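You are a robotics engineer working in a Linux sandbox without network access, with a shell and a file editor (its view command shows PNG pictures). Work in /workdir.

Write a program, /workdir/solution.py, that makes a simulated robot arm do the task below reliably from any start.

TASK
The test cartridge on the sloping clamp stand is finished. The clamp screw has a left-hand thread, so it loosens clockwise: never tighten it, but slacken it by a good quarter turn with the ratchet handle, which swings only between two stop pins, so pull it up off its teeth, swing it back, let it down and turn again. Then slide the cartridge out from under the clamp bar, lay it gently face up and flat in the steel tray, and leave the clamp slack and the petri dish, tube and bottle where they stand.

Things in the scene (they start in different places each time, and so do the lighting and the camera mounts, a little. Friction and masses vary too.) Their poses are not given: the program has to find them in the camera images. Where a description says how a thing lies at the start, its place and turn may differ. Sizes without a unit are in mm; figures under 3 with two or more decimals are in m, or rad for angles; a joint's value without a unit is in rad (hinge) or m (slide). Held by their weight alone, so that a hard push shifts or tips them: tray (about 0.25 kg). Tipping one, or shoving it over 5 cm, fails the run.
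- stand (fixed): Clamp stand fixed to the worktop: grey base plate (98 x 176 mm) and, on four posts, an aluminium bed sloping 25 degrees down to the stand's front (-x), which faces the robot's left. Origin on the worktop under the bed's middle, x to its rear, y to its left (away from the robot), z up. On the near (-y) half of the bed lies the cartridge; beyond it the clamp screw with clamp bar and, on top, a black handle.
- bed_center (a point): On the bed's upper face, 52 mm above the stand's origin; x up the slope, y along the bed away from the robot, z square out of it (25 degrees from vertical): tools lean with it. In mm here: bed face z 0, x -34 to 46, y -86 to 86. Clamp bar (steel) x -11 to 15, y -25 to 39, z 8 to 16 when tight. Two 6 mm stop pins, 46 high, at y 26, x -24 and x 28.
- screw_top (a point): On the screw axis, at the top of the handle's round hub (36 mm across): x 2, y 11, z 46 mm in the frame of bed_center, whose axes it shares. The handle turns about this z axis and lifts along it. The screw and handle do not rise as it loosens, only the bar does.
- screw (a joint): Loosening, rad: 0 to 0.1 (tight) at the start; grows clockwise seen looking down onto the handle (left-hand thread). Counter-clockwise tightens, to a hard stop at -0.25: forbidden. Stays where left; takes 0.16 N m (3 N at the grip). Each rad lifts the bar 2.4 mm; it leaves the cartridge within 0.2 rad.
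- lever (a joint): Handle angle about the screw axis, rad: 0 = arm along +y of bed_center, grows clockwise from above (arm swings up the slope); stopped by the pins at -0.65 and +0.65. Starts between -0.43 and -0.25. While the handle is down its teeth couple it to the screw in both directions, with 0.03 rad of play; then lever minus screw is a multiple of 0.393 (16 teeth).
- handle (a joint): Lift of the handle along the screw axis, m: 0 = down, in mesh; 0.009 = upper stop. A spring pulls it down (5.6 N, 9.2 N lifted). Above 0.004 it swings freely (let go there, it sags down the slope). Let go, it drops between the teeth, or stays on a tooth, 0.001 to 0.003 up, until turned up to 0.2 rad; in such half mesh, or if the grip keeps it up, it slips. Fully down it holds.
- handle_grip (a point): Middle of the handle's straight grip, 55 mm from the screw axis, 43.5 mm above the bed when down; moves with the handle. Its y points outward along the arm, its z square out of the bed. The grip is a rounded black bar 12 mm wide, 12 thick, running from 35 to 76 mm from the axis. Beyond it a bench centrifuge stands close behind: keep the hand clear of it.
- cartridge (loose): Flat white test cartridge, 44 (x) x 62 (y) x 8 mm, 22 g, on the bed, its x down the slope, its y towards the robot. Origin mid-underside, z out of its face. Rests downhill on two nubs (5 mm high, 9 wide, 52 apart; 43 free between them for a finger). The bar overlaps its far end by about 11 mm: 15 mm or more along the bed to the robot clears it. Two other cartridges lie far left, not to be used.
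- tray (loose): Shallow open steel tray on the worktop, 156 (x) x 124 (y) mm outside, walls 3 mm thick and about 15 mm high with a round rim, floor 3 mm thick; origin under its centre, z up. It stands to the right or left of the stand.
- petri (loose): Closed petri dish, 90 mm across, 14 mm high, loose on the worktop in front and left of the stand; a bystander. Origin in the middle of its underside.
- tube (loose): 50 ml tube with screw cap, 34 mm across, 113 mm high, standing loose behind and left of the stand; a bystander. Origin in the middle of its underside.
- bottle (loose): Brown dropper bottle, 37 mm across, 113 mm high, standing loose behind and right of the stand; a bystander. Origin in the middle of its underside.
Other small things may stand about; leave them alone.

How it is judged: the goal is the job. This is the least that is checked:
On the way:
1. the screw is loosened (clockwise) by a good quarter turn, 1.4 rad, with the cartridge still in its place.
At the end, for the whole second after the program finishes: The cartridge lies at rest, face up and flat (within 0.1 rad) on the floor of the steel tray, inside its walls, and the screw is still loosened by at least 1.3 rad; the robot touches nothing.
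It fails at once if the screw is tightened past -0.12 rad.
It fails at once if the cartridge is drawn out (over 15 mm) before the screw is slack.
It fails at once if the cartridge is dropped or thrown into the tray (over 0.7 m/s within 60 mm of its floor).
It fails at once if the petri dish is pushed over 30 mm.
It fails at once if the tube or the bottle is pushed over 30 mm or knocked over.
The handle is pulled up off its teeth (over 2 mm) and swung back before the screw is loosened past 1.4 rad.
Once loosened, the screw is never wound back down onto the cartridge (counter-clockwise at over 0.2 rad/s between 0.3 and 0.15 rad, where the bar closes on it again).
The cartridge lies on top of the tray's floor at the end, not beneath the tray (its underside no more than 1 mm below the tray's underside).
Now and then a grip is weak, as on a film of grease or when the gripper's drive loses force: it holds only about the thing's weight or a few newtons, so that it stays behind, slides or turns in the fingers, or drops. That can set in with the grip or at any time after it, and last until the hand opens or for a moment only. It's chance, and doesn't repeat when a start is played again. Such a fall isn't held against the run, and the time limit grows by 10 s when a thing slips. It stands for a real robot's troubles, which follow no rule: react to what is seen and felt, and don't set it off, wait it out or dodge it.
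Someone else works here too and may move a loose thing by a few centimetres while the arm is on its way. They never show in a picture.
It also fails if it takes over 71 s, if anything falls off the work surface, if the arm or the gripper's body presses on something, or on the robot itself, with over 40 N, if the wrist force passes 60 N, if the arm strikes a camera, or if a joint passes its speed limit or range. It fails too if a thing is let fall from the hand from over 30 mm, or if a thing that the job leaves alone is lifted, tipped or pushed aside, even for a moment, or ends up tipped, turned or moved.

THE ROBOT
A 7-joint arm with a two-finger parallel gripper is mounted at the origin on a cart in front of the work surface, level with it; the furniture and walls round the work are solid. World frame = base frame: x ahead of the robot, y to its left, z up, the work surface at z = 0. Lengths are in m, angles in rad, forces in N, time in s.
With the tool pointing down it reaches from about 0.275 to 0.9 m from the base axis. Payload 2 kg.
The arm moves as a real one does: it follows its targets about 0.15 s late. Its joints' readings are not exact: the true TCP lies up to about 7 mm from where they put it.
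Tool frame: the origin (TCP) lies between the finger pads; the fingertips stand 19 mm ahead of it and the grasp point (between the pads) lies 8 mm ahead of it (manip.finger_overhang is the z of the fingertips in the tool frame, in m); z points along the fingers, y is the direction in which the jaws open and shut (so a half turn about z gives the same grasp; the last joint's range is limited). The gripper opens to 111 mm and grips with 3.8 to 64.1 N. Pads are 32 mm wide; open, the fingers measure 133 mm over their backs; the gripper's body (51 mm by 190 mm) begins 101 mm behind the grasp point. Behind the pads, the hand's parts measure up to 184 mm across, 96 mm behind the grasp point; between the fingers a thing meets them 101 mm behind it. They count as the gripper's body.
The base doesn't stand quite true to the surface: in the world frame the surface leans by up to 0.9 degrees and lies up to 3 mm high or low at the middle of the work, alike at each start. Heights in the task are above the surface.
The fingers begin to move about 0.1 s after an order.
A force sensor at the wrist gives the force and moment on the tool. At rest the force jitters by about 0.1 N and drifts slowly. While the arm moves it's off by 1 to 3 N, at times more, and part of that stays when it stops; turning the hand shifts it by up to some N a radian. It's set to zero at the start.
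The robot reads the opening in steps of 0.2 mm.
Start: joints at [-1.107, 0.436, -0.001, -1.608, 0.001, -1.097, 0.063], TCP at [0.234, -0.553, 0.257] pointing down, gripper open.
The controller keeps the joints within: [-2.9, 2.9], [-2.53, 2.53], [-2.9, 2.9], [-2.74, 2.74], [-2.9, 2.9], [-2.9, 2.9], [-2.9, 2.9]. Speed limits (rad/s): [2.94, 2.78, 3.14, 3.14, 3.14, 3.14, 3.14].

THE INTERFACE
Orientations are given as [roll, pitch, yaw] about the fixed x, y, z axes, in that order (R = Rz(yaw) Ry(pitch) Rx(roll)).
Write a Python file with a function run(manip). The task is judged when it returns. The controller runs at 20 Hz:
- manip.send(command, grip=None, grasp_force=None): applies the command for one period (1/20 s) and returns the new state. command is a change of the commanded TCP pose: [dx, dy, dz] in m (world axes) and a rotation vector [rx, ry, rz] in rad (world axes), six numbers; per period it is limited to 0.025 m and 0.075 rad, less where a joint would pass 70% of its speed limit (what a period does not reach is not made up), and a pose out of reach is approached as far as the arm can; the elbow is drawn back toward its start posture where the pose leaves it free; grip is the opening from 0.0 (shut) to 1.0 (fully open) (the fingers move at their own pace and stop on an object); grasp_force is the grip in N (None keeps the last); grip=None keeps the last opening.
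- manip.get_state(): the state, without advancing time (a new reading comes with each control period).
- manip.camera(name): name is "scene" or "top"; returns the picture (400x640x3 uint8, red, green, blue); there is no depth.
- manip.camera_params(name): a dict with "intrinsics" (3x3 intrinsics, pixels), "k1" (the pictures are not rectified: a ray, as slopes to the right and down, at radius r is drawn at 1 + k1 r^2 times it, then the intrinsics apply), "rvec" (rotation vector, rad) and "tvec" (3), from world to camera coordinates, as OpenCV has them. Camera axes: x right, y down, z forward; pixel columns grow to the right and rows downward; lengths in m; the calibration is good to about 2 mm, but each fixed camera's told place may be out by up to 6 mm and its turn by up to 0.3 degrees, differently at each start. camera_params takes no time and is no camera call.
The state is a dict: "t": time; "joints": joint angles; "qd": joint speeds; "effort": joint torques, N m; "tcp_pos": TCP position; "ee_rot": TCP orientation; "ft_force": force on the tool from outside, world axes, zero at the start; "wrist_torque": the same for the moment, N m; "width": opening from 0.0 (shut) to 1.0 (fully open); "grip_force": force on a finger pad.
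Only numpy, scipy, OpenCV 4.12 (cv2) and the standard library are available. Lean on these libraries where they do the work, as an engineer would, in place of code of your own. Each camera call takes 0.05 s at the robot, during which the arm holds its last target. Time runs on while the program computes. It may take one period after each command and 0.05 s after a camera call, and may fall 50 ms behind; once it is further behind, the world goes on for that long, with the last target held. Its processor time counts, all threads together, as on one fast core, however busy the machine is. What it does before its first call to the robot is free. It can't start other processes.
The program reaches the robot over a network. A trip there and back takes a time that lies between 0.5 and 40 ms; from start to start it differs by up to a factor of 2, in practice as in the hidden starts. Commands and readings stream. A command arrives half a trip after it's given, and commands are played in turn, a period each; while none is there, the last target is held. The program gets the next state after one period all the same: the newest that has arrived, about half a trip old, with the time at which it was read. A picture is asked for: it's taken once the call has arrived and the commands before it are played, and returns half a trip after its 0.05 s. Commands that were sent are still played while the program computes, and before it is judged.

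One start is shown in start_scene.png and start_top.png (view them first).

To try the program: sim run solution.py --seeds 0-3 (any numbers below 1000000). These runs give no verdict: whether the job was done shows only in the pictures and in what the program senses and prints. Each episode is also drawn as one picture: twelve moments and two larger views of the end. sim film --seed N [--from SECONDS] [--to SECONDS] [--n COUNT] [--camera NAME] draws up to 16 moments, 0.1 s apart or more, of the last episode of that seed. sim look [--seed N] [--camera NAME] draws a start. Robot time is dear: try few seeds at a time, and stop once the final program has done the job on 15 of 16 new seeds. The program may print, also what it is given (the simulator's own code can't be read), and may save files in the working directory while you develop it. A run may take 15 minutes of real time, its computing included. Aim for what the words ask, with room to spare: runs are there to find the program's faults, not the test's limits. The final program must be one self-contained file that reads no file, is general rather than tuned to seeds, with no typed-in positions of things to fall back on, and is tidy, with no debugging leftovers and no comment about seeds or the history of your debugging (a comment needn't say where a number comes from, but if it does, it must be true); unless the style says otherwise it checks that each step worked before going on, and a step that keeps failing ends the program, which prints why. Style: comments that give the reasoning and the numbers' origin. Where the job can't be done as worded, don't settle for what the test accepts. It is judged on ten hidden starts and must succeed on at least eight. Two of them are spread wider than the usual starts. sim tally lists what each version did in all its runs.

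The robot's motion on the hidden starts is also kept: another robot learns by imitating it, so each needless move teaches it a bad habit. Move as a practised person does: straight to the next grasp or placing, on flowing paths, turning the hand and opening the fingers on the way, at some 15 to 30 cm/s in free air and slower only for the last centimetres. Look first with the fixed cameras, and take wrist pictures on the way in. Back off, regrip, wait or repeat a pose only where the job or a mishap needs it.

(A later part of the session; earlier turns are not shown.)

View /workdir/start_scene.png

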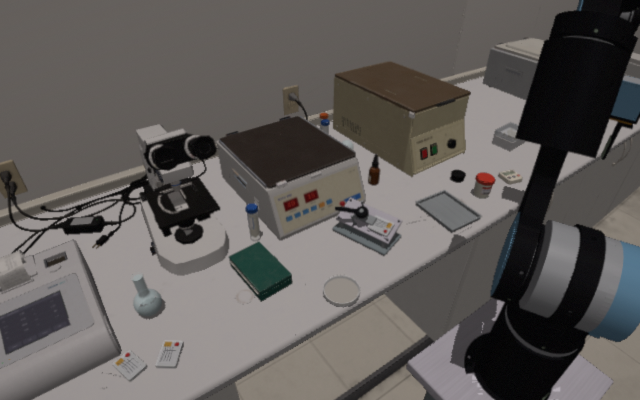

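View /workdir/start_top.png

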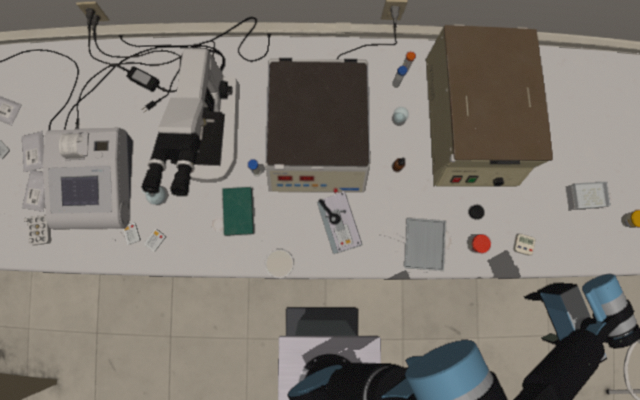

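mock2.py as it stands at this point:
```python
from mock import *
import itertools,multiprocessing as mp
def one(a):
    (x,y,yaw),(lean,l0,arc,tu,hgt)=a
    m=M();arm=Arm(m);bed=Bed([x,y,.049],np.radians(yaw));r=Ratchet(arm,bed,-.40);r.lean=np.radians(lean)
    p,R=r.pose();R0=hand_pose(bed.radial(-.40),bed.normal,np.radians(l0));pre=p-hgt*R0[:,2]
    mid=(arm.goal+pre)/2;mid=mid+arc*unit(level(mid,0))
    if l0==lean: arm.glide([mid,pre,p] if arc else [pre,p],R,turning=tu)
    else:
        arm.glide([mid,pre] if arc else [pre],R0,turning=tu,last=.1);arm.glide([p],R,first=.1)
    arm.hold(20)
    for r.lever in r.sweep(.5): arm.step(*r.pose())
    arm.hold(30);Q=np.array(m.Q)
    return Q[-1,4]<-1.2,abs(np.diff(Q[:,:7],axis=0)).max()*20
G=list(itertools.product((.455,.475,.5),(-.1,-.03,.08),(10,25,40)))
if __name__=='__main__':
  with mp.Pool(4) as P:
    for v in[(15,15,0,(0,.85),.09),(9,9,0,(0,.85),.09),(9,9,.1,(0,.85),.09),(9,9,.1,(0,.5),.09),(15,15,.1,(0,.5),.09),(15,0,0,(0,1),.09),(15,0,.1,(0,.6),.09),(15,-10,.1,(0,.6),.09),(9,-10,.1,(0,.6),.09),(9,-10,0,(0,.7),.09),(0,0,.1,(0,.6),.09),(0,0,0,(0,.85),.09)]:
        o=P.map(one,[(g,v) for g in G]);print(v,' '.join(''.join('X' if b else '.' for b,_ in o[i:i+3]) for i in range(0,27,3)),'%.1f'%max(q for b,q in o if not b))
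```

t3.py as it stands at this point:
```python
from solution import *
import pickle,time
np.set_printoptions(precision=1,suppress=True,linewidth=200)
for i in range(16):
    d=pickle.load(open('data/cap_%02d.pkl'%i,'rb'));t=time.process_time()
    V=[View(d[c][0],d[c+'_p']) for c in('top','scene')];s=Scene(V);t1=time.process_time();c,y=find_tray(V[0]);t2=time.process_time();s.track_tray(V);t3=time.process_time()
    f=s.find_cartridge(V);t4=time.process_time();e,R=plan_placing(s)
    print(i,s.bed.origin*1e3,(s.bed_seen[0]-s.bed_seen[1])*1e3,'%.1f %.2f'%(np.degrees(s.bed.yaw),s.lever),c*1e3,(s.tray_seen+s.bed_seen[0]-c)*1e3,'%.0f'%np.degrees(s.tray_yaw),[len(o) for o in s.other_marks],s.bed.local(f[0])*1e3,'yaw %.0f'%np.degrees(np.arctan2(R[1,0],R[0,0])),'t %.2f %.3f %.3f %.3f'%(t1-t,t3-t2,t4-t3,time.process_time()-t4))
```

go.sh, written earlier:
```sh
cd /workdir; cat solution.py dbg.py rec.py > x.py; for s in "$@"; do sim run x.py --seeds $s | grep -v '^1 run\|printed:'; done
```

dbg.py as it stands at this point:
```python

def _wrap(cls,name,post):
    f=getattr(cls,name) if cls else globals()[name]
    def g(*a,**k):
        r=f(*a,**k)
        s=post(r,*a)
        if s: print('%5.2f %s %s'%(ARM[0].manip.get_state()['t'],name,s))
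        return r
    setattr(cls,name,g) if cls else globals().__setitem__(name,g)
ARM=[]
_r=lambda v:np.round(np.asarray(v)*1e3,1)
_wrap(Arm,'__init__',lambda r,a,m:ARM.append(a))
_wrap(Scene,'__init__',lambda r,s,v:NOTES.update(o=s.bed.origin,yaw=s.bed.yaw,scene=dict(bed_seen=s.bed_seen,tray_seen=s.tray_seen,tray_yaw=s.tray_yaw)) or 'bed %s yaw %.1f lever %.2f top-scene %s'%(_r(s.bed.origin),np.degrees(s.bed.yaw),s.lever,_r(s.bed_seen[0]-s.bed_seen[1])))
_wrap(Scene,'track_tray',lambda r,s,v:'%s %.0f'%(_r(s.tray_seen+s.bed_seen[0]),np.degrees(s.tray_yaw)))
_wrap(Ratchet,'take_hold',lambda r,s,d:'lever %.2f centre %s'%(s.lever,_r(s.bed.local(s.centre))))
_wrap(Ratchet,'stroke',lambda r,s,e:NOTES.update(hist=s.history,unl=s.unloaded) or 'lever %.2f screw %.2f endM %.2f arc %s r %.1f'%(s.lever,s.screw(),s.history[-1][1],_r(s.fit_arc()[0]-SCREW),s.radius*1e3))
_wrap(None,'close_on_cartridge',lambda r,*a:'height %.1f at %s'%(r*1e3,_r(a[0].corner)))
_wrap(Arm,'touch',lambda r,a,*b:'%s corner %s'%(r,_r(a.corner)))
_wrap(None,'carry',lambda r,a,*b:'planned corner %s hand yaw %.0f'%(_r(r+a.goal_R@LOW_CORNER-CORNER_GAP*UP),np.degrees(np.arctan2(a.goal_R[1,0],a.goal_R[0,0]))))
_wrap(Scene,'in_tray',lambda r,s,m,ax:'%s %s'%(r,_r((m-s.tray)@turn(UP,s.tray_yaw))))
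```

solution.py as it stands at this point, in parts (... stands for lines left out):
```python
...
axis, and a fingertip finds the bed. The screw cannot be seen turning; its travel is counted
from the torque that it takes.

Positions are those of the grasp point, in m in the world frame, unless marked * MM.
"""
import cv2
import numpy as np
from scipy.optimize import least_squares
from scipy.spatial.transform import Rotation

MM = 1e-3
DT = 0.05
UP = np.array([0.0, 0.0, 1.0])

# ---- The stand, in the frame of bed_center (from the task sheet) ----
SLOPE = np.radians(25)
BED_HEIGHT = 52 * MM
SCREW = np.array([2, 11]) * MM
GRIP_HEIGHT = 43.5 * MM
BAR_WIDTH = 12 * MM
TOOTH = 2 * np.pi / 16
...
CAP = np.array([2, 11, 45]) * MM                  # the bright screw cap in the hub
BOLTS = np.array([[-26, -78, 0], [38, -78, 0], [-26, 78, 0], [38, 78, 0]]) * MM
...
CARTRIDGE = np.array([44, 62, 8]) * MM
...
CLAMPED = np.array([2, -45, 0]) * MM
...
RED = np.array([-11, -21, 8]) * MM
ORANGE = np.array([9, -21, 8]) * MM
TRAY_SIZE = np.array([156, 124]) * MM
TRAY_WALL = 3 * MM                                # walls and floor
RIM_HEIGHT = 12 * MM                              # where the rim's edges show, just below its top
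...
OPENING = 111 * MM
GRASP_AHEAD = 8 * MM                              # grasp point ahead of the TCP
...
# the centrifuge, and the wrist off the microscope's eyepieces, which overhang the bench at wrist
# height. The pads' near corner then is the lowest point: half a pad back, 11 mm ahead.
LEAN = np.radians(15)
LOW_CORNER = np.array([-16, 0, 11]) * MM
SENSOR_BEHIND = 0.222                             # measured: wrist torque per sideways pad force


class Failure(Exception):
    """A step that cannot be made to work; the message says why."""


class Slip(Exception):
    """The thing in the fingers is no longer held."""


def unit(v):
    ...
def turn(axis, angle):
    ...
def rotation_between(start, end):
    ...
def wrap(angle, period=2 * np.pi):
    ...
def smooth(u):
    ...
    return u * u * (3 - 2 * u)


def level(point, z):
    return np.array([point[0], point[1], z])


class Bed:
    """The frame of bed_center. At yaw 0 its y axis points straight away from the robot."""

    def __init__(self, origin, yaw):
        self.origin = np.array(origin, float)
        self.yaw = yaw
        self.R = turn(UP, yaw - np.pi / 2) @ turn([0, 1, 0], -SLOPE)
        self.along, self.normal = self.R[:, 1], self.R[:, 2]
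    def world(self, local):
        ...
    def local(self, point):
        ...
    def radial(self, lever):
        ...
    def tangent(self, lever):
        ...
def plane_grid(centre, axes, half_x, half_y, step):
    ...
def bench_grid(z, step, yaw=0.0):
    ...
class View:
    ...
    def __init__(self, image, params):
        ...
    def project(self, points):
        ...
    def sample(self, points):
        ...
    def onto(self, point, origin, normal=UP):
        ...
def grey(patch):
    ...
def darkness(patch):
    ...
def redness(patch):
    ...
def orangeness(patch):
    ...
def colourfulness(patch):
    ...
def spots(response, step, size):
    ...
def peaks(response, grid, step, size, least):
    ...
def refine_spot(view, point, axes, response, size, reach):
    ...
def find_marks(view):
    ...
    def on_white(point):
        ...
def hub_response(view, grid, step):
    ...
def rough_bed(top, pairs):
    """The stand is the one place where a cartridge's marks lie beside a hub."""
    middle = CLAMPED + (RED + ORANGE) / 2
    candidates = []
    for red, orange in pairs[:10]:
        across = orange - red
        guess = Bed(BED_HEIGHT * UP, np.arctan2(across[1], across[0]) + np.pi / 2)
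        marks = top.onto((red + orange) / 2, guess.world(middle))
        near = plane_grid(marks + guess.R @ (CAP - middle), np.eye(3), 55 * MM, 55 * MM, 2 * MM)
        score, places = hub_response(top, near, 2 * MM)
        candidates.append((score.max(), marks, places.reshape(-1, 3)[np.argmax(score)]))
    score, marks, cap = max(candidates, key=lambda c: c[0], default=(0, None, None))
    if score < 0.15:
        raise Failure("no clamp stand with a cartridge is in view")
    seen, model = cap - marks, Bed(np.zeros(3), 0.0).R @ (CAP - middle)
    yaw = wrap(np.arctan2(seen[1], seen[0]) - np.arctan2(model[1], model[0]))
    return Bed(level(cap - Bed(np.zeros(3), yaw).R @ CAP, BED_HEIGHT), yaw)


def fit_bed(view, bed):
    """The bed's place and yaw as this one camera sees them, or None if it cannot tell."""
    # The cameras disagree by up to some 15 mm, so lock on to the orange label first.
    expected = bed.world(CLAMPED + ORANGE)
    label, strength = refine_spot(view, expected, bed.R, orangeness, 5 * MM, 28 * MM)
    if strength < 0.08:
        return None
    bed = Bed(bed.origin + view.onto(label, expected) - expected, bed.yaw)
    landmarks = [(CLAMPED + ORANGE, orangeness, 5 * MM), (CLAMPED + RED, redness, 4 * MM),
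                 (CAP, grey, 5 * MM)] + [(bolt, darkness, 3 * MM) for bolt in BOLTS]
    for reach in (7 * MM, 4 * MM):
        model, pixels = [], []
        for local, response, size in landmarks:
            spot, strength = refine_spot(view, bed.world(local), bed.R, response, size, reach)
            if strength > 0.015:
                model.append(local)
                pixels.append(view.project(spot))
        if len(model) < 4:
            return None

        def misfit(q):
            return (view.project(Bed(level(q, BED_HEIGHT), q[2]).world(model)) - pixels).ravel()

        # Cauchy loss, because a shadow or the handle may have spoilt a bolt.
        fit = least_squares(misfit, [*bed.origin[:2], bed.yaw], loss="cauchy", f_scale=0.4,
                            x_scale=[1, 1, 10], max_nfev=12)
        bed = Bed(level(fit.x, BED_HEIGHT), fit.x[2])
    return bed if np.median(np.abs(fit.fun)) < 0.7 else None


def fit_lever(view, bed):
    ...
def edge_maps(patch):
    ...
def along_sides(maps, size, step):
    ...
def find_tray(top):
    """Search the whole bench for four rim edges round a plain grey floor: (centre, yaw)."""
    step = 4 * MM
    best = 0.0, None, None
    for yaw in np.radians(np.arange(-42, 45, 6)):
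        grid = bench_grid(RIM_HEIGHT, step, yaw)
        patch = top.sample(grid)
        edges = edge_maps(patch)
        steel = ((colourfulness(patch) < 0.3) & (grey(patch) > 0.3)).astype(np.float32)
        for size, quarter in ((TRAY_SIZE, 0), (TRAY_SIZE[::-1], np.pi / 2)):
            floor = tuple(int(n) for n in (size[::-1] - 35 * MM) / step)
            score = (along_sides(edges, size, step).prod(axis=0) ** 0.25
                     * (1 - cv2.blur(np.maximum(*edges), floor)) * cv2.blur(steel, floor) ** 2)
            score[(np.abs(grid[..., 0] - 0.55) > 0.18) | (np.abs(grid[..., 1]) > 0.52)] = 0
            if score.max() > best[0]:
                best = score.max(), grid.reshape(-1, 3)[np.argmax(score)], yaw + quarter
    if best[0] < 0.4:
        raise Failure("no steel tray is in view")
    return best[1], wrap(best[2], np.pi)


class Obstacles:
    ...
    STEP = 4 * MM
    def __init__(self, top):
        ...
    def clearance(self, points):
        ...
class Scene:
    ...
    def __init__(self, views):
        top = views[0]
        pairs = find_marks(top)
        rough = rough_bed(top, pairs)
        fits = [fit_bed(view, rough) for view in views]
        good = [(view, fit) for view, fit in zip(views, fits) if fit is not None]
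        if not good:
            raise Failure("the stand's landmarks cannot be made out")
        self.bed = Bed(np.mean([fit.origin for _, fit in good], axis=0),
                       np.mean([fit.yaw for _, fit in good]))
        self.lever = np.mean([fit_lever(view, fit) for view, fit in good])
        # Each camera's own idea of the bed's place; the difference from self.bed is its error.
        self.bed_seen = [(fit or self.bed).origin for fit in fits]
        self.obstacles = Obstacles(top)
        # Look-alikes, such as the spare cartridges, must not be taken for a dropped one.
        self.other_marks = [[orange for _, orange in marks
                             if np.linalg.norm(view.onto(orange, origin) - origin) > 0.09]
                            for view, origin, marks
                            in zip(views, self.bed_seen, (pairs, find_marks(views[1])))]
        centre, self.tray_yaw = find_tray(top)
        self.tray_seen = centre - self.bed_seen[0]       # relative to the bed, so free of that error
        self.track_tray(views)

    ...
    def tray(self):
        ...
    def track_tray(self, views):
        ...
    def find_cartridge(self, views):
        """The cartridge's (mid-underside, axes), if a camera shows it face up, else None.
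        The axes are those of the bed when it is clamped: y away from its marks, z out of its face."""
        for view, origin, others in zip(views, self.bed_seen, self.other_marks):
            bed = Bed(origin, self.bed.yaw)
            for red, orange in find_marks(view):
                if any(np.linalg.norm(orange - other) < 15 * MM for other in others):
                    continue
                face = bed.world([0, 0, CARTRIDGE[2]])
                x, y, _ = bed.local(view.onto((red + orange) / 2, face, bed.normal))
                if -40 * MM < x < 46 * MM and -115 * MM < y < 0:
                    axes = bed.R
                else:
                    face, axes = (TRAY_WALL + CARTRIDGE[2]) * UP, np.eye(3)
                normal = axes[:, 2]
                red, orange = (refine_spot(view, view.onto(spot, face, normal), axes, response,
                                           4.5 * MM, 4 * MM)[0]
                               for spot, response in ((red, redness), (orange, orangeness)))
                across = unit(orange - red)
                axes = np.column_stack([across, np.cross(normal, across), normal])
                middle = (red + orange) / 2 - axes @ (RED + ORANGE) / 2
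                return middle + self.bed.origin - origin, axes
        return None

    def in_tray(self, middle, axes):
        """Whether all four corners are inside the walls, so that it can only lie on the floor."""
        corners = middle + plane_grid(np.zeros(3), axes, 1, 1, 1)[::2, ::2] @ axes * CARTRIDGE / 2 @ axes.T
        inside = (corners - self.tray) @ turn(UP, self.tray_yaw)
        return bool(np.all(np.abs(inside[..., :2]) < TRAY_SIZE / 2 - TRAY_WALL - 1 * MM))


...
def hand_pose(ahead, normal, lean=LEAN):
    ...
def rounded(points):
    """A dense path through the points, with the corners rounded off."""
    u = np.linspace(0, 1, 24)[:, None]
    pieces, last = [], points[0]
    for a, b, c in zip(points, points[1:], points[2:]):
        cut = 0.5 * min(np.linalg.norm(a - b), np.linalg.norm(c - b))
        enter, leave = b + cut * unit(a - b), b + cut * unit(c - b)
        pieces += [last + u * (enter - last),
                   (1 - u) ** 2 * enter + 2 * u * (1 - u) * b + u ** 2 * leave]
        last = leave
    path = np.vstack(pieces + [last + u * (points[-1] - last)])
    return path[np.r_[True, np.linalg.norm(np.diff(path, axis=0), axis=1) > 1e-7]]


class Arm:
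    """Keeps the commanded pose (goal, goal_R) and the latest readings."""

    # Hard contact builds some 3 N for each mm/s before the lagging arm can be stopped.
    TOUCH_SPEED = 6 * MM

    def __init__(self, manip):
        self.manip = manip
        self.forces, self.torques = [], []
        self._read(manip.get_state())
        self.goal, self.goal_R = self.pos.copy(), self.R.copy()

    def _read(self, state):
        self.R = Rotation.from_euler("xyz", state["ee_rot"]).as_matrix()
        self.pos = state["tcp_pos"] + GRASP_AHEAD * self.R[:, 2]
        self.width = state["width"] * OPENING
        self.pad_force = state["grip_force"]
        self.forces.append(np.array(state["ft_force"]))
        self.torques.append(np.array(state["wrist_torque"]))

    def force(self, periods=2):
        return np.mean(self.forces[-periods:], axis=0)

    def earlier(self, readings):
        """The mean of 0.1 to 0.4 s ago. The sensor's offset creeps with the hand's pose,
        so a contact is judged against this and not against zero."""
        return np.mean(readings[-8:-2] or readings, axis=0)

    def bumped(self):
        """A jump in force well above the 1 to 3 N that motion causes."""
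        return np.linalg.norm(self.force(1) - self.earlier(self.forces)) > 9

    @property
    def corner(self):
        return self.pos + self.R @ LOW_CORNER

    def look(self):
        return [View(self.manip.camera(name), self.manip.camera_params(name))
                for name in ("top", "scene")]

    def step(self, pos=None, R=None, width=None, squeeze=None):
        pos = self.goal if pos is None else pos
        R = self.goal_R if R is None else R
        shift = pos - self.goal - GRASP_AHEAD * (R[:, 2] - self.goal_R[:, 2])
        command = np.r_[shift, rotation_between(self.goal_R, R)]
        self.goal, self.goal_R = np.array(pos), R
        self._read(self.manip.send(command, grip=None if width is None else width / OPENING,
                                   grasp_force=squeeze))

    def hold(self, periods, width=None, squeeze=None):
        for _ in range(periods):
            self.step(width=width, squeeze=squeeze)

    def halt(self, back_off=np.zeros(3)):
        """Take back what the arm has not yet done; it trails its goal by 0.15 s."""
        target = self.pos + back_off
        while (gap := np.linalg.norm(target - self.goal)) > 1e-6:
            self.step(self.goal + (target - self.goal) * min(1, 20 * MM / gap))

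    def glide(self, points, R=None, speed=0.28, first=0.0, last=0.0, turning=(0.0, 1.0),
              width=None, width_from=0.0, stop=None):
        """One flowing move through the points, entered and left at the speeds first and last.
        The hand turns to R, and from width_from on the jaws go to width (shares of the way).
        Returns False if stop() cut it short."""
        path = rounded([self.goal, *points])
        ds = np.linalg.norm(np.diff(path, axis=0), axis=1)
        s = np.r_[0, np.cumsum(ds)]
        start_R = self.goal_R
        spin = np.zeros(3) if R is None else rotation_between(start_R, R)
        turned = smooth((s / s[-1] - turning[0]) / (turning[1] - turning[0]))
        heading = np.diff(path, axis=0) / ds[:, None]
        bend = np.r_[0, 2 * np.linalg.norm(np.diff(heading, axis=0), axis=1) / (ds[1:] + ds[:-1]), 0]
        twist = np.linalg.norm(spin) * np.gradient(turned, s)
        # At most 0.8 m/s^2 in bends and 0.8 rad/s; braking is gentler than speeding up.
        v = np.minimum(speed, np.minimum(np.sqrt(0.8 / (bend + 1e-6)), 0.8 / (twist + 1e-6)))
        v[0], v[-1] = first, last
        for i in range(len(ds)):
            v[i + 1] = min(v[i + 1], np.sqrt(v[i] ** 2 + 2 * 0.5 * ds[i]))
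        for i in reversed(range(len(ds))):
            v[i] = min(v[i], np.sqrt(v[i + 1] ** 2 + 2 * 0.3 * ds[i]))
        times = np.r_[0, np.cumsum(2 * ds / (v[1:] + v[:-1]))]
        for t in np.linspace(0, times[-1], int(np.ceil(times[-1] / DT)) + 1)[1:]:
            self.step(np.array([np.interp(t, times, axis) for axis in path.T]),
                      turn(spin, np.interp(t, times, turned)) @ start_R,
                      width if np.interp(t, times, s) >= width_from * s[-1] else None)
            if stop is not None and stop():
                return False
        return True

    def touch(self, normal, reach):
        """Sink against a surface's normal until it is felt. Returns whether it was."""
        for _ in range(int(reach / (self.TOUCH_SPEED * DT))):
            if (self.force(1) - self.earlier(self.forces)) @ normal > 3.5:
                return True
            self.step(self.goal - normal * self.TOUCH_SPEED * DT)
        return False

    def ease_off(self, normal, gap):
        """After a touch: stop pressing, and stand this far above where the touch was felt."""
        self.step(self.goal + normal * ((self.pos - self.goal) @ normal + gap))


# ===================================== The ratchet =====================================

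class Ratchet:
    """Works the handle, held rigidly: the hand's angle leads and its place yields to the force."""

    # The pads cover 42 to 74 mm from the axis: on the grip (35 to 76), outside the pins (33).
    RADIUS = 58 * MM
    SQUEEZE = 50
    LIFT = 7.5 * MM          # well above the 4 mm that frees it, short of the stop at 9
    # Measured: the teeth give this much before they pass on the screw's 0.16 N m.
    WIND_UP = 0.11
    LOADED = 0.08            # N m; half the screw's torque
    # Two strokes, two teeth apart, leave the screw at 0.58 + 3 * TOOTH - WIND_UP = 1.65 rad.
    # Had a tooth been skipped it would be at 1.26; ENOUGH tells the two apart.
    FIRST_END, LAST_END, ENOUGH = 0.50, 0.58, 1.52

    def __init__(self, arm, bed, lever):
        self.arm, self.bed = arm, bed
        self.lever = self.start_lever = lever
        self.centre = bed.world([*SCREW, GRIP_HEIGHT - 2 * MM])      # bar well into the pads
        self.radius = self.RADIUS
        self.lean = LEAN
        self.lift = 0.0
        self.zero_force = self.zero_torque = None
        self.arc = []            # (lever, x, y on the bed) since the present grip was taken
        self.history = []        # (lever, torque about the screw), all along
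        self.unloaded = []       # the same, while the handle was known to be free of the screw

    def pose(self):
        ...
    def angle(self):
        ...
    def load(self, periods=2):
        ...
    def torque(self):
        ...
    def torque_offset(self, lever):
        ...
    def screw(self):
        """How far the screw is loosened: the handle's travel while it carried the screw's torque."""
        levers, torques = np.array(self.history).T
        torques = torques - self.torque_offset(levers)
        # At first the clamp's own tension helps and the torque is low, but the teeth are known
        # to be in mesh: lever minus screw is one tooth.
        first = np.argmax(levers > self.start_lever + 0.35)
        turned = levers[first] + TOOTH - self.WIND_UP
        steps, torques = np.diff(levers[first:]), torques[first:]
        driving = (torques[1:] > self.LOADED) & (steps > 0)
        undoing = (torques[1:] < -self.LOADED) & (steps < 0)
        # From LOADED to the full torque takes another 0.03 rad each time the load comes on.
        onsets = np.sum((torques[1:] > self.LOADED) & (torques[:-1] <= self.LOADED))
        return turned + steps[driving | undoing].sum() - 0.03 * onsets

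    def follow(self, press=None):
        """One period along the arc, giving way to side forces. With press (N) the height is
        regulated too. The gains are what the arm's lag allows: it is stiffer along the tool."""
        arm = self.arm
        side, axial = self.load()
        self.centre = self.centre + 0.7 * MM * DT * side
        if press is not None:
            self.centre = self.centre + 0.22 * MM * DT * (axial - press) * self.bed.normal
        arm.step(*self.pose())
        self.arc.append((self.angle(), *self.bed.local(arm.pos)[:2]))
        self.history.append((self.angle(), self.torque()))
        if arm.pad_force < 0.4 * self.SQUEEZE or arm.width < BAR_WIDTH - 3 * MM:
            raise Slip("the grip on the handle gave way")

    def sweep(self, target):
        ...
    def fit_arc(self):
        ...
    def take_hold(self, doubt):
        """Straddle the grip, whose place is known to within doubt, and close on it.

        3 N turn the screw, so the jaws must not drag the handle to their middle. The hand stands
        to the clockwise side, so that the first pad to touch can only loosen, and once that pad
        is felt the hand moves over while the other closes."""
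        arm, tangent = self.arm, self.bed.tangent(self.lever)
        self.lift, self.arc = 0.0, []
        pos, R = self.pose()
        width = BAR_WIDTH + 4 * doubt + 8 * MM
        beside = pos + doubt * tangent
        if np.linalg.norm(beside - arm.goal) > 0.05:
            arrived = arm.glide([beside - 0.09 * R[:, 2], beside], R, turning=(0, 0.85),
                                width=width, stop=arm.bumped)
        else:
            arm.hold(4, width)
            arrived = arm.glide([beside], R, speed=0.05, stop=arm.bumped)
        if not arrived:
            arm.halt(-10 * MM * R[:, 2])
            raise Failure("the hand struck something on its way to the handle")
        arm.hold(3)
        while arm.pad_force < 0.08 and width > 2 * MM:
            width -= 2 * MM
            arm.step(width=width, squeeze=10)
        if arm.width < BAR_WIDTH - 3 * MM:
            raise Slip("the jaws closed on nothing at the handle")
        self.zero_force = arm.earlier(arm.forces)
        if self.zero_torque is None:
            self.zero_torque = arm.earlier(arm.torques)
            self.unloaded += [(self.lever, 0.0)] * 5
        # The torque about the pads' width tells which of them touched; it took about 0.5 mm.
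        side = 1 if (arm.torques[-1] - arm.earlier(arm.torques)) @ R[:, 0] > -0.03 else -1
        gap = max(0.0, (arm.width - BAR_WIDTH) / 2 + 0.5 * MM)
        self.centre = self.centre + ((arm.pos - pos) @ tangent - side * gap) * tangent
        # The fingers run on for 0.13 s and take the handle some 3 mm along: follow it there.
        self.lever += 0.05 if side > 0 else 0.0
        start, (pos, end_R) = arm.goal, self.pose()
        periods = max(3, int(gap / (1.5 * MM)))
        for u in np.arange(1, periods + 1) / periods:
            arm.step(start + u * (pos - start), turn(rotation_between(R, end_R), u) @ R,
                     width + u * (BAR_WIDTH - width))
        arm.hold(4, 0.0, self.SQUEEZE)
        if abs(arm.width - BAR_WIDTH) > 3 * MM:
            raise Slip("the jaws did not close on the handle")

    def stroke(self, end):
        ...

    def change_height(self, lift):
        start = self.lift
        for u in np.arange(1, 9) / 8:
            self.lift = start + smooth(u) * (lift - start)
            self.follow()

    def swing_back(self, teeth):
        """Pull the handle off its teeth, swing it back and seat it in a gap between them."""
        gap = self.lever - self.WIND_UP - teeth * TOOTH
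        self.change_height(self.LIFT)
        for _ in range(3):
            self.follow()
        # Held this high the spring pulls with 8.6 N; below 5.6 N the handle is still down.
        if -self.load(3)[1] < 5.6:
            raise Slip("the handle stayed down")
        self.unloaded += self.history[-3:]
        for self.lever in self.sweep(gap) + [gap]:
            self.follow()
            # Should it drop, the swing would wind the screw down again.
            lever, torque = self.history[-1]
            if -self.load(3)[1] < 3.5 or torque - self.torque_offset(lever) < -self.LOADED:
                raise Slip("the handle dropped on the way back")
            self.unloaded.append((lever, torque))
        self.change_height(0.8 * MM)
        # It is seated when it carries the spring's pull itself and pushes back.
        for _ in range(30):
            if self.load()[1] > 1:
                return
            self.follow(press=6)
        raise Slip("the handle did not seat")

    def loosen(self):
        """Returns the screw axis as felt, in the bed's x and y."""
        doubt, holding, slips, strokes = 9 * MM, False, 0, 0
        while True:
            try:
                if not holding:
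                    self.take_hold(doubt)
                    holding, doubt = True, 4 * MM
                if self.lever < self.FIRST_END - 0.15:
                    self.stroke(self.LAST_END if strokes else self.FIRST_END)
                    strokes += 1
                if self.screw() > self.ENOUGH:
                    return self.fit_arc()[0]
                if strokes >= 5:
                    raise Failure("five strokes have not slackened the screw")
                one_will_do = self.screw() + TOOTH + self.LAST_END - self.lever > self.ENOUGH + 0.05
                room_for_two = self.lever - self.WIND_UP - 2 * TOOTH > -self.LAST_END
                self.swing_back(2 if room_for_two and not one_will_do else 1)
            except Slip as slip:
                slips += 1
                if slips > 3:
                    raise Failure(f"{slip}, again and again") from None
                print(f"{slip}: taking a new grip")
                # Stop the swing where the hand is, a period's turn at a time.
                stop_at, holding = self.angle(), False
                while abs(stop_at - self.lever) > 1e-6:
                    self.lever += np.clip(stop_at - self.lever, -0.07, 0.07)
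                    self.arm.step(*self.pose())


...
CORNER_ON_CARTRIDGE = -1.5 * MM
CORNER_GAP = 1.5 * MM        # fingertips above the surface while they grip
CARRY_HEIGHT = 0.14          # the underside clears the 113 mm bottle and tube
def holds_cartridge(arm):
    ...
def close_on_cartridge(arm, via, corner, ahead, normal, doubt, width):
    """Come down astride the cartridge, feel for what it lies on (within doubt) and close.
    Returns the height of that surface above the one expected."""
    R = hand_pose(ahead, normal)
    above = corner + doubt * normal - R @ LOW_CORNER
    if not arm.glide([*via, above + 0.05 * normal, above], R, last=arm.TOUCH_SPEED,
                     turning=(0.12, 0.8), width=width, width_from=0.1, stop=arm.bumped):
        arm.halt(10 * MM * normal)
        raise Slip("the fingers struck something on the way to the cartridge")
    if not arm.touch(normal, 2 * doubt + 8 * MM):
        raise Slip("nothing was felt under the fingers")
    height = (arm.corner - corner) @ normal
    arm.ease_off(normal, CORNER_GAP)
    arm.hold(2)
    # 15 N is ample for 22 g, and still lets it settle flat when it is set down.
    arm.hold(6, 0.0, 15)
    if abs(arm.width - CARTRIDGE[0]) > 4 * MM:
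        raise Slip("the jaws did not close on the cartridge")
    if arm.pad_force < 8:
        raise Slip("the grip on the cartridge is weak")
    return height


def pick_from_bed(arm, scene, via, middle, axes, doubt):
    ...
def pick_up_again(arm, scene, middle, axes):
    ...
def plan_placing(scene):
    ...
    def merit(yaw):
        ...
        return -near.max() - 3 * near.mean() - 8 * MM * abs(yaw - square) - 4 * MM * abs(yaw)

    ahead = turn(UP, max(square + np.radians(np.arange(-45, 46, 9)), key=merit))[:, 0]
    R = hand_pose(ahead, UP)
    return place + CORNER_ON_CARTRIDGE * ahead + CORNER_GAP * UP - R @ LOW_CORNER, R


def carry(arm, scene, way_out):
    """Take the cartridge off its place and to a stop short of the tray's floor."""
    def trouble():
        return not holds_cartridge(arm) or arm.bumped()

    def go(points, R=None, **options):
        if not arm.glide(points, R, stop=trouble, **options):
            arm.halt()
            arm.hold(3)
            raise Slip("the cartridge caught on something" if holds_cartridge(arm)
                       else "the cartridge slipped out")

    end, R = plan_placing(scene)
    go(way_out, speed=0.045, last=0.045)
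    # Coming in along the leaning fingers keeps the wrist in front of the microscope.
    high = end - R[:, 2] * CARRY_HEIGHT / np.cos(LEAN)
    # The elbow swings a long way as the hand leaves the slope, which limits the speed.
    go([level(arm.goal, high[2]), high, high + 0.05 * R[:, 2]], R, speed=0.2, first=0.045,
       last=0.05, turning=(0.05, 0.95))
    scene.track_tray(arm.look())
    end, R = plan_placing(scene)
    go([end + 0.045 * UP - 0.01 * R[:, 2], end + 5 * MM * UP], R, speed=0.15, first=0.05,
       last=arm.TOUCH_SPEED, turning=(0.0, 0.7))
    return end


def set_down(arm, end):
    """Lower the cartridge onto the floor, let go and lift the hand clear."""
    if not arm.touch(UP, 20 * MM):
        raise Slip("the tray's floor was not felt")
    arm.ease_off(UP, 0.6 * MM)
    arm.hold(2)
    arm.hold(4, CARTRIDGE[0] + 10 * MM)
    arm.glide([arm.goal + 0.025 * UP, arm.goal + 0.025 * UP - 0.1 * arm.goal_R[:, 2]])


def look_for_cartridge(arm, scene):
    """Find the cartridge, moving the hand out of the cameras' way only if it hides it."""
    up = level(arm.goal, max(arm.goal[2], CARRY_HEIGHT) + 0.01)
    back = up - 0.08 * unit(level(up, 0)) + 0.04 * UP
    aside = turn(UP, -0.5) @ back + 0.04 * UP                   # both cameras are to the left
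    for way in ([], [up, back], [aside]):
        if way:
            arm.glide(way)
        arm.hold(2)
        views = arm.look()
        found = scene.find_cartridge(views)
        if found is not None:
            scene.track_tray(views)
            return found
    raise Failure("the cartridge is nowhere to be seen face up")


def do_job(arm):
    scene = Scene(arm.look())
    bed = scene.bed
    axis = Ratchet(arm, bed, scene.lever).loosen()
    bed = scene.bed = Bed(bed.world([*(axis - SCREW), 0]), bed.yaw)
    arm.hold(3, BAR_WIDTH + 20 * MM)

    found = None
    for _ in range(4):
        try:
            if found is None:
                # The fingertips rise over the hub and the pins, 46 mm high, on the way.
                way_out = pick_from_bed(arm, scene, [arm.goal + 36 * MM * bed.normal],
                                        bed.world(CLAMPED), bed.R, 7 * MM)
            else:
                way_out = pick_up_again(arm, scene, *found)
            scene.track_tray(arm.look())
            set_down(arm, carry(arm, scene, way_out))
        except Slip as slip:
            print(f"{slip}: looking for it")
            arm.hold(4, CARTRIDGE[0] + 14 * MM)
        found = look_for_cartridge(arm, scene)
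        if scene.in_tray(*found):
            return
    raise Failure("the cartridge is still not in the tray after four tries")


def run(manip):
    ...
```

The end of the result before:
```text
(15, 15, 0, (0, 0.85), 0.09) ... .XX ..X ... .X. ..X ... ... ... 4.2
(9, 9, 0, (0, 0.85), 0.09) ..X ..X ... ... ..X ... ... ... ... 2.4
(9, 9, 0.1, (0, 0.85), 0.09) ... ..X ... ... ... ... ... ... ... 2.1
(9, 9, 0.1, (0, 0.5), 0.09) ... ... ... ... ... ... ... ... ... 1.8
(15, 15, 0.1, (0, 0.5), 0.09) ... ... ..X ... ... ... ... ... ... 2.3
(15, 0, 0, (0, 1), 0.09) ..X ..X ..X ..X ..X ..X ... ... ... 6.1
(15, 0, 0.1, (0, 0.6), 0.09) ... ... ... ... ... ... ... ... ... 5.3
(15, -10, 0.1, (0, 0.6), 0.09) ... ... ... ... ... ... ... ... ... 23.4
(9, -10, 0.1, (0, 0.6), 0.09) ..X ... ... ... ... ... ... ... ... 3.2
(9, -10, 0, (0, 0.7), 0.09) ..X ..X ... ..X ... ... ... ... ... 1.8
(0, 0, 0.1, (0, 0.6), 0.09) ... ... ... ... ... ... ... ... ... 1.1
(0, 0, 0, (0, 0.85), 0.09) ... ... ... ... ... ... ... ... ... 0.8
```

```bash
cd /workdir; cat > mock3.py <<'E'
from mock2 import *
G=list(itertools.product((.45,.475,.5),(-.11,-.03,.09),(10,20,30,42)))
with mp.Pool(4) as P:
    for lo,k,arc,tu in[(8,.3,0,.5),(8,.3,.05,.5),(8,.3,.1,.5),(8,.3,.05,.6),(6,.3,.05,.5),(6,.3,0,.5),(10,.3,.08,.45)]:
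        o=P.map(one,[(g,(max(lo,15-k*g[2]),max(lo,15-k*g[2]),arc,(0,tu),.09)) for g in G]);print(lo,k,arc,tu,' '.join(''.join('X' if b else '.' for b,_ in o[i:i+4]) for i in range(0,36,4)),'%.1f'%max(q for b,q in o if not b))
E
OMP_NUM_THREADS=1 python3 mock3.py; python3 - <<'E'
import pickle,re
from solution import *
np.set_printoptions(precision=1,suppress=True)
arc={4:(8,-4.8,-6.6),5:(3.7,-.5,-5.4),6:(4.2,.9,-6),7:(-3.4,-4.8,-2.1),8:(2.4,1.7,-5.1),9:(-.3,-8.6,-3.3),10:(8,-3.8,-7.2),11:(3.2,-5.3,-4.7)}
o=[]
for r,a in arc.items():
    log,pics,N=pickle.load(open('data/run_%03d.pkl'%r,'rb'));b=Bed(N['o'],N['yaw']);true=b.world(np.array(a)*1e-3)
    row=[]
    for k in(0,1):
        v=View(*pics[k][2:]);s=v.onto(N['scene']['bed_seen'][k],.049*UP);row+=list((true-s)[:2]*1e3)
    o.append(row);print(r,true[2]*1e3,np.array(row))
print(np.mean(o,0),np.std(o,0),np.std(np.array(o)[:,:2]/2+np.array(o)[:,2:]/2,0))
E
```

```text
8 0.3 0 0.5 ..XX ...X ...X .... ...X .... .... .... .... 2.7
8 0.3 0.05 0.5 .... ...X .... .... .... .... .... .... .... 2.8
8 0.3 0.1 0.5 .... .... .... .... .... .... .... .... .... 2.4
8 0.3 0.05 0.6 .... ...X .... .... .... .... .... .... .... 3.0
6 0.3 0.05 0.5 ...X ...X .... .... .... .... .... .... .... 1.9
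6 0.3 0 0.5 ...X ...X .... ...X ...X .... .... .... .... 2.1
10 0.3 0.08 0.45 .... ...X .... .... .... .... .... .... .... 2.1
4 49.3993146994837 [  1.1 -12.7  -5.   -7.4]
5 48.669625518442686 [ 2.2 -6.2 -6.  -2.6]
6 48.337149977091045 [-7.3 -3.9  0.9 -5.6]
7 48.659851557304656 [-4.1  2.  -8.9 -2.1]
8 48.39211411429077 [ 2.3 -2.9 -2.1 -2.8]
9 48.88239882425685 [ -4.7  -2.9 -13.   -3.5]
10 48.85553002726172 [ -9.   -5.8   0.5 -12.8]
11 49.09273183849799 [-7.8 -7.  -4.9 -1.5]
[-3.4 -4.9 -4.8 -4.8] [4.4 3.9 4.4 3.5] [2.8 3.1]
```

```bash
cd /workdir; python3 - <<'E'
s=open('solution.py').read()
def rep(a,b):
    global s
    assert s.count(a)==1,a
    s=s.replace(a,b)
def between(a,b,new):
    global s
    assert s.count(a)==1 and s.count(b)==1,(a,b)
    s=s[:s.index(a)]+new+s[s.index(b):]
rep('''from scipy.optimize import least_squares
''','''from scipy.ndimage import median_filter
from scipy.optimize import least_squares
''')
rep('''

class Failure(''','''
# ---- Calibration of this cell, from touching bed and tray in many layouts ----
WORKTOP_HEIGHT = -3 * MM                          # straight ahead of the robot
WORKTOP_RISE = 0.0104                             # per m to the left
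ARM_OFFSET = np.array([-4, -5, 0]) * MM           # mean of where things are felt less where seen


class Failure(''')
rep('''class Bed:
''','''def over_worktop(point, height):
    return level(point, WORKTOP_HEIGHT + WORKTOP_RISE * point[1] + height)


class Bed:
''')
rep("guess = Bed(BED_HEIGHT * UP,","guess = Bed(over_worktop(red, BED_HEIGHT),")
rep("Bed(level(cap - Bed(np.zeros(3), yaw).R @ CAP, BED_HEIGHT), yaw)","Bed(over_worktop(cap - Bed(np.zeros(3), yaw).R @ CAP, BED_HEIGHT), yaw)")
rep('''            return (view.project(Bed(level(q, BED_HEIGHT), q[2]).world(model)) - pixels).ravel()''','''            points = Bed(over_worktop(q, BED_HEIGHT), q[2]).world(model)
            return (view.project(points) - pixels).ravel()''')
rep("Bed(level(fit.x, BED_HEIGHT)","Bed(over_worktop(fit.x, BED_HEIGHT)")
rep("return best[1], wrap(best[2], np.pi)","return top.onto(best[1], over_worktop(best[1], RIM_HEIGHT)), wrap(best[2], np.pi)")
rep("for _, fit in good], axis=0),","for _, fit in good], axis=0) + ARM_OFFSET,")
rep("face, axes = (TRAY_WALL + CARTRIDGE[2]) * UP, np.eye(3)","face, axes = over_worktop(red, TRAY_WALL + CARTRIDGE[2]), np.eye(3)")
rep('''        corners = middle + plane_grid(np.zeros(3), axes, 1, 1, 1)[::2, ::2] @ axes * CARTRIDGE / 2 @ axes.T
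''','''        signs = np.array([[1, 1, 0], [1, -1, 0], [-1, 1, 0], [-1, -1, 0]])
        corners = middle + (signs * CARTRIDGE / 2) @ axes.T
''')
# arm
rep('''        self.pad_force = state["grip_force"]
''','''        self.pad_force = state["grip_force"]
        self.joint_speed = np.abs(state["qd"]).max()
''')
rep('''    def halt(self''','''    def settle(self):
        """Come to rest. If the controller has dropped part of a command, go on from the real pose."""
        self.hold(3)
        if (np.linalg.norm(self.pos - self.goal) > 5 * MM
                or np.linalg.norm(rotation_between(self.R, self.goal_R)) > 0.025):
            self.hold(3)
            self.goal, self.goal_R = self.pos.copy(), self.R.copy()

    def halt(self''')
between('''        for t in np.linspace(0, times[-1]''','''            self.step(np.array([np.interp(t''','''        t, pace = 0.0, 1.0
        while t < times[-1]:
            # The controller drops whatever would take a joint past some 2 rad/s, so ease up first.
            pace += 0.5 * (np.clip(1 - (self.joint_speed - 1.0) / 1.8, 0.4, 1) - pace)
            t += pace * DT
''')
between('''    def touch(self''','''    def ease_off''','''    def touched(self, normal):
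        return (self.force(1) - self.earlier(self.forces)) @ normal > 3.5

    def sink(self, normal, reach, until):
        """Sink slowly against a surface's normal. Returns whether until() came true within reach."""
        for _ in range(int(reach / (self.TOUCH_SPEED * DT))):
            if until():
                return True
            self.step(self.goal - normal * self.TOUCH_SPEED * DT)
        return False

''')
rep("if not arm.touch(normal, 2 * doubt + 8 * MM):","if not arm.sink(normal, 2 * doubt + 8 * MM, lambda: arm.touched(normal)):")
# ratchet
between('''    # Measured: the teeth give''','''    def __init__(self, arm, bed, lever):''','''    # Measured: the teeth are springy, and in a stroke the screw trails the handle by this much.
    WIND_UP = 0.16
    LOADED = 0.08            # N m; half the screw's torque
    # Two strokes, two teeth apart, leave the screw at 0.58 + 3 * TOOTH - WIND_UP = 1.6 rad, clear
    # of the pin at 0.65. Had a tooth been jumped it would be at 1.2; ENOUGH tells the two apart.
    FIRST_END, LAST_END, ENOUGH = 0.50, 0.58, 1.5

''')
rep('''        self.lean = LEAN
''','''        # On a stand turned towards the robot the slope already leans the hand back. The full lean
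        # on top of that would bend the wrist the other way and fold the elbow to its limit.
        self.lean = np.clip(LEAN - 0.3 * bed.yaw, np.radians(8), LEAN)
''')
rep("# (lever, torque about the screw), all along","# (lever, torque about the screw, lift), all along")
rep("# the same, while the handle was known to be free of the screw","# (lever, torque) while the handle was known to be free")
between('''        levers, torques = np.array(self.history).T''','''    def follow(self''','''        levers, torques, lifts = np.array(self.history).T
        torques = median_filter(torques - self.torque_offset(levers), 3)
        # At first the torque is low although the screw turns, but the teeth are known to be in
        # mesh then: lever minus screw is one tooth.
        first = np.argmax(levers > self.start_lever + 0.35)
        turned, loaded = levers[first] + TOOTH - self.WIND_UP, True
        for step, torque, lift in zip(np.diff(levers[first:]), torques[first + 1:], lifts[first + 1:]):
            was_loaded, loaded = loaded, torque > self.LOADED + (-0.02 if loaded else 0.02)
            if loaded:
                # When the load is first felt, half of the wind-up is still to come.
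                turned += step - (0 if was_loaded else self.WIND_UP / 2)
            elif was_loaded and lift == 0:
                turned -= 0.07      # a tooth was jumped; measured: the screw stops this much sooner
            elif torque < -self.LOADED:
                turned += min(step, 0)
        return turned

''')
rep("self.history.append((self.angle(), self.torque()))","self.history.append((self.angle(), self.torque(), self.lift))")
between('''            arrived = arm.glide([beside - 0.09''','''        else:
            arm.hold(4, width)''','''            # Bowing the path away from the base, and turning early, gives the elbow time to swing
            # out to the side that has room.
            above = beside - 0.09 * R[:, 2]
            midway = (arm.goal + above) / 2
            arrived = arm.glide([midway + 0.1 * unit(level(midway, 0)), above, beside], R,
                                turning=(0, 0.5), width=width, stop=arm.bumped)
''')
rep('''        arm.hold(3)
        while arm.pad_force < 0.08''','''        arm.settle()
        while arm.pad_force < 0.08''')
rep('''        start, (pos, end_R) = arm.goal, self.pose()
''','''        start, start_R = arm.goal, arm.goal_R
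        pos, R = self.pose()
''')
rep("turn(rotation_between(R, end_R), u) @ R,","turn(rotation_between(start_R, R), u) @ start_R,")
between('''    def swing_back(self''','''        self.change_height(self.LIFT)''','''    def next_gap(self):
        """The lever angle of the nearest gap in the teeth from which one more stroke will do,
        or failing that of the farthest one between the pins."""
        screw = self.screw()
        gaps = screw - TOOTH * np.arange(12)
        gaps = gaps[(gaps < self.lever - 0.3) & (gaps > -self.LAST_END)]
        if not len(gaps):
            raise Failure("the handle has too little room to swing")
        will_do = screw + self.LAST_END - self.WIND_UP - gaps > self.ENOUGH + 0.03
        return gaps[will_do][0] if will_do.any() else gaps[-1]

    def swing_back(self):
        """Pull the handle off its teeth, swing it back and seat it in a gap between them."""
''')
rep('''        self.unloaded += self.history[-3:]
''','''        self.unloaded += [sample[:2] for sample in self.history[-3:]]
        gap = self.next_gap()
''')
rep("lever, torque = self.history[-1]","lever, torque, _ = self.history[-1]")
rep('''            if self.load()[1] > 1:
                return
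''','''            if self.load()[1] > 1:
                self.centre, self.lift = self.centre + self.lift * self.bed.normal, 0.0
                return
''')
between('''                one_will_do =''','''            except Slip as slip:
                slips''','''                self.swing_back()
''')
# cartridge
rep("    arm.hold(6, 0.0, 15)","    arm.hold(5, 0.0, 15)")
between('''def carry(arm''','''def look_for_cartridge''','''def carry(arm, scene, way_out):
    """Take the cartridge off its place and to a point above the tray."""
    def trouble():
        return not holds_cartridge(arm) or arm.bumped()

    start = arm.pos
    end, R = plan_placing(scene)
    # Coming in along the leaning fingers keeps the wrist in front of the microscope.
    high = end - R[:, 2] * CARRY_HEIGHT / np.cos(LEAN)
    if (arm.glide(way_out, speed=0.045, last=0.045, stop=trouble)
            and arm.glide([level(arm.goal, high[2]), high, high + 0.05 * R[:, 2]], R, speed=0.24,
                          first=0.045, last=0.05, turning=(0.05, 0.95), stop=trouble)):
        return
    arm.halt()
    arm.hold(3)
    if not holds_cartridge(arm):
        raise Slip("the cartridge slipped out")
    if arm.pos[2] < start[2] + 20 * MM:
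        raise Slip("the cartridge caught on something")      # low enough to be let go
    raise Failure("the arm struck something while carrying the cartridge")


def set_down(arm, scene):
    """Lower the cartridge onto the tray's floor, wherever that is by now, and let go."""
    for last_try in (False, True):
        scene.track_tray(arm.look())
        end, R = plan_placing(scene)
        free = arm.force(4)

        def blocked():
            return not holds_cartridge(arm) or (arm.force(1) - free) @ UP > 12

        # A light touch counts only at the floor's height. Higher up it is the edge of a cartridge
        # that has turned in the fingers, and going on down lays that flat.
        def landed():
            return blocked() or arm.touched(UP) and arm.pos[2] < end[2] + 2 * MM

        arm.glide([end + 0.045 * UP - 0.01 * R[:, 2], end + 2 * MM * UP], R, speed=0.15, first=0.05,
                  last=arm.TOUCH_SPEED, turning=(0.0, 0.7), stop=blocked)
        if not arm.sink(UP, 18 * MM, landed):
            raise Failure("the tray's floor was not felt")
        arm.ease_off(UP, 0.6 * MM)
        if not holds_cartridge(arm):
            raise Slip("the cartridge slipped out")
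        # Stopped well above the floor, it may be on the rim of a tray that has just been moved.
        short = arm.pos[2] - end[2]
        if short < 6 * MM or last_try and short < 28 * MM:
            arm.hold(2)
            arm.hold(4, CARTRIDGE[0] + 10 * MM)
            return
        arm.glide([arm.goal - 0.07 * R[:, 2]])
    raise Failure("something keeps the cartridge off the tray's floor")


def withdraw(arm):
    """Lift the open fingers clear of everything on the bench."""
    rise = CARRY_HEIGHT - 10 * MM - arm.corner[2]
    if rise > 30 * MM:
        clear = arm.goal + 25 * MM * unit(-arm.goal_R[:, 2] - np.sin(LEAN) * arm.goal_R[:, 0] * -1)
        arm.glide([clear, clear - (rise - 20 * MM) * arm.goal_R[:, 2]])


''')
rep('''        clear = arm.goal + 25 * MM * unit(-arm.goal_R[:, 2] - np.sin(LEAN) * arm.goal_R[:, 0] * -1)
''','''        # First square to the surface, so that the fingers do not brush along the cartridge.
        clear = arm.goal + 25 * MM * arm.goal_R @ [np.sin(LEAN), 0, -np.cos(LEAN)]
''')
rep('''            set_down(arm, carry(arm, scene, way_out))
''','''            carry(arm, scene, way_out)
            set_down(arm, scene)
''')
rep('''        found = look_for_cartridge(arm, scene)
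''','''        withdraw(arm)
        found = look_for_cartridge(arm, scene)
''')
rep('''    bed = scene.bed = Bed(bed.world([*(axis - SCREW), 0]), bed.yaw)
''','''    # The stand is where the screw axis, as felt, crosses the bed's known height.
    on_axis = bed.world([*(axis - SCREW), 0])
    sunk = (over_worktop(on_axis, BED_HEIGHT) - on_axis)[2] / bed.normal[2]
    bed = scene.bed = Bed(on_axis + sunk * bed.normal, bed.yaw)
''')
rep("bed.world(CLAMPED), bed.R, 7 * MM)","bed.world(CLAMPED), bed.R, 4 * MM)")
open('solution.py','w').write(s)
d=open('dbg.py').read()
d=d.replace("_wrap(Arm,'touch'","_wrap(Arm,'sink'")
d='\n'.join(l for l in d.split('\n') if "'carry'" not in l)
d+="_wrap(Ratchet,'next_gap',lambda r,s:'%.2f screw %.2f'%(r,s.screw()))\n_wrap(None,'plan_placing',lambda r,s:NOTES.update(end=r[0]))\n_wrap(Arm,'ease_off',lambda r,a,n,g:'end' in NOTES and 'vs planned %s'%_r(a.pos-NOTES['end']))\n"
open('dbg.py','w').write(d)
E
python3 -c "
from solution import *
R=hand_pose(np.array([1.,0,0]),UP);print(R@[np.sin(LEAN),0,-np.cos(LEAN)],R@LOW_CORNER)"; OMP_NUM_THREADS=1 python3 t3.py | head -5; sh go.sh 3 0 9
```

```text
[-4.00085784e-17  0.00000000e+00  1.00000000e+00] [-0.0126078   0.         -0.01476629]
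0 [506.8 -42.3  48.6] [9.  2.9 0. ] 7.9 -0.29 [ 494.4 -265.4    6.3] [0. 0. 0.] 0 [1, 1] [  2.  -44.5   0. ] yaw 0 t 0.20 0.011 0.020 0.001
1 [502.7  53.6  49.6] [-5.6  4.8  0.1] 22.8 -0.35 [535.9 400.4  13.2] [-0.3  3.   0. ] 6 [1, 1] [  2.3 -45.4   0. ] yaw 6 t 0.19 0.011 0.018 0.001
2 [475.9 -20.8  48.8] [ 9.6 -6.9 -0.1] 5.1 -0.35 [ 530.6 -237.1    6.5] [0. 9. 0.] 0 [1, 1] [  2.3 -44.8  -0. ] yaw 0 t 0.18 0.010 0.015 0.001
3 [478.4  21.6  49.3] [-4.6 -4.2 -0. ] 37.8 -0.37 [465.9 386.7  13. ] [-3.   0.3  0. ] -6 [1, 1] [  1.5 -45.3  -0. ] yaw -6 t 0.17 0.009 0.013 0.001
4 [512.8  -3.9  49. ] [-8.1  3.6  0. ] 0.4 -0.36 [ 602.5 -224.9    6.7] [0. 0. 0.] 6 [1, 1] [  1.4 -44.9   0. ] yaw 6 t 0.19 0.010 0.016 0.001
seed 3: ran (25.14 s, 0.24 s of it while the program computed)
  peaks (forces smoothed over 0.04 s; joint_speed as a share of its limit): {'wrist_N': 19.2, 'joint_speed': 0.43}; upsets: ['tray was moved 25 mm at 10.6 s']
     0.32 track_tray [462.9 387.   13. ] -6
     0.32 __init__ bed [478.4  21.6  49.3] yaw 37.8 lever -0.37 top-scene [-4.6 -4.3 -0. ]
     7.02 take_hold lever -0.32 centre [ 0.5 10.4 41.5]
     8.62 stroke lever 0.50 screw 0.72 endM 0.18 arc [-2.9  0.7] r 55.5
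     9.17 next_gap -0.45 screw 0.73
    13.82 stroke lever 0.58 screw 1.61 endM 0.17 arc [-2.9  0.6] r 55.5
    16.57 sink True corner [442.3  -6.8  50.9]
    16.97 close_on_cartridge height 0.0 at [441.8  -5.8  52.7]
    17.09 track_tray [448.4 411.2  13. ] -1
    20.72 track_tray [445.4 411.3  13. ] -1
    22.02 sink True corner [441.5 411.    7.7]
    22.07 ease_off vs planned [ 0.8 -0.3  2.2]
    23.84 track_tray [445.4 411.3  13. ] -1
    23.84 in_tray True [-5.   0.8  0.4]
    done: the clamp is slack and the cartridge lies in the tray
    log 12
seed 3 drawn, picture: /workdir/pics/film_31_3.png
seed 0: ran (24.32 s, 0.21 s of it while the program computed)
  peaks (forces smoothed over 0.04 s; joint_speed as a share of its limit): {'wrist_N': 15.77, 'joint_speed': 0.63}
     0.28 track_tray [ 494.4 -265.4    6.3] 0
     0.28 __init__ bed [506.8 -42.3  48.6] yaw 7.9 lever -0.29 top-scene [9.  2.9 0. ]
     6.17 take_hold lever -0.24 centre [ 1.5 10.9 41.5]
     7.62 stroke lever 0.50 screw 0.72 endM 0.11 arc [-1.2  1.5] r 56.2
     8.18 next_gap -0.45 screw 0.73
    12.93 stroke lever 0.58 screw 1.63 endM 0.12 arc [-1.3  1.4] r 56.4
    15.68 sink True corner [462.6 -50.5  50.2]
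    16.07 close_on_cartridge height -0.0 at [462.3 -49.7  51. ]
    16.20 track_tray [ 494.4 -265.4    6.3] 0
    19.18 track_tray [ 488.4 -268.4    6.3] 0
    21.12 sink True corner [ 478.7 -273.7   -3.6]
    21.18 ease_off vs planned [ 0.2 -0.5 -2.3]
    23.02 track_tray [ 488.4 -268.4    6.3] 0
    23.02 in_tray True [-0.6 -5.9  0.4]
    done: the clamp is slack and the cartridge lies in the tray
    log 13
seed 0 drawn, picture: /workdir/pics/film_32_0.png
seed 9: ran (25.24 s, 0.22 s of it while the program computed)
  peaks (forces smoothed over 0.04 s; joint_speed as a share of its limit): {'wrist_N': 22.46, 'joint_speed': 0.28}; upsets: ['tray was moved 22 mm at 19.3 s']
     0.28 track_tray [478.  319.9  12.3] 0
     0.28 __init__ bed [516.  -28.4  48.8] yaw 18.4 lever -0.32 top-scene [8.8 0.3 0. ]
     6.48 take_hold lever -0.27 centre [ 3.4 11.5 41.5]
     7.98 stroke lever 0.50 screw 0.63 endM -0.07 arc [ 0.9 -2.8] r 60.5
     8.53 next_gap -0.55 screw 0.63
    13.58 stroke lever 0.58 screw 1.57 endM 0.20 arc [ 0.9 -3.4] r 61.1
    16.43 sink True corner [470.3 -48.4  50. ]
    16.83 close_on_cartridge height -0.3 at [469.5 -48.5  51.4]
    16.95 track_tray [478.  319.9  12.3] 0
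    20.27 track_tray [463.  313.9  12.3] 0
    22.12 sink True corner [450.5 306.3   2.8]
    22.17 ease_off vs planned [ 0.6 -0.4 -1.7]
    23.94 track_tray [463.  313.9  12.3] 0
    23.94 in_tray True [ 0.6 -0.6  0.1]
    done: the clamp is slack and the cartridge lies in the tray
    log 14
seed 9 drawn, picture: /workdir/pics/film_33_9.png
```

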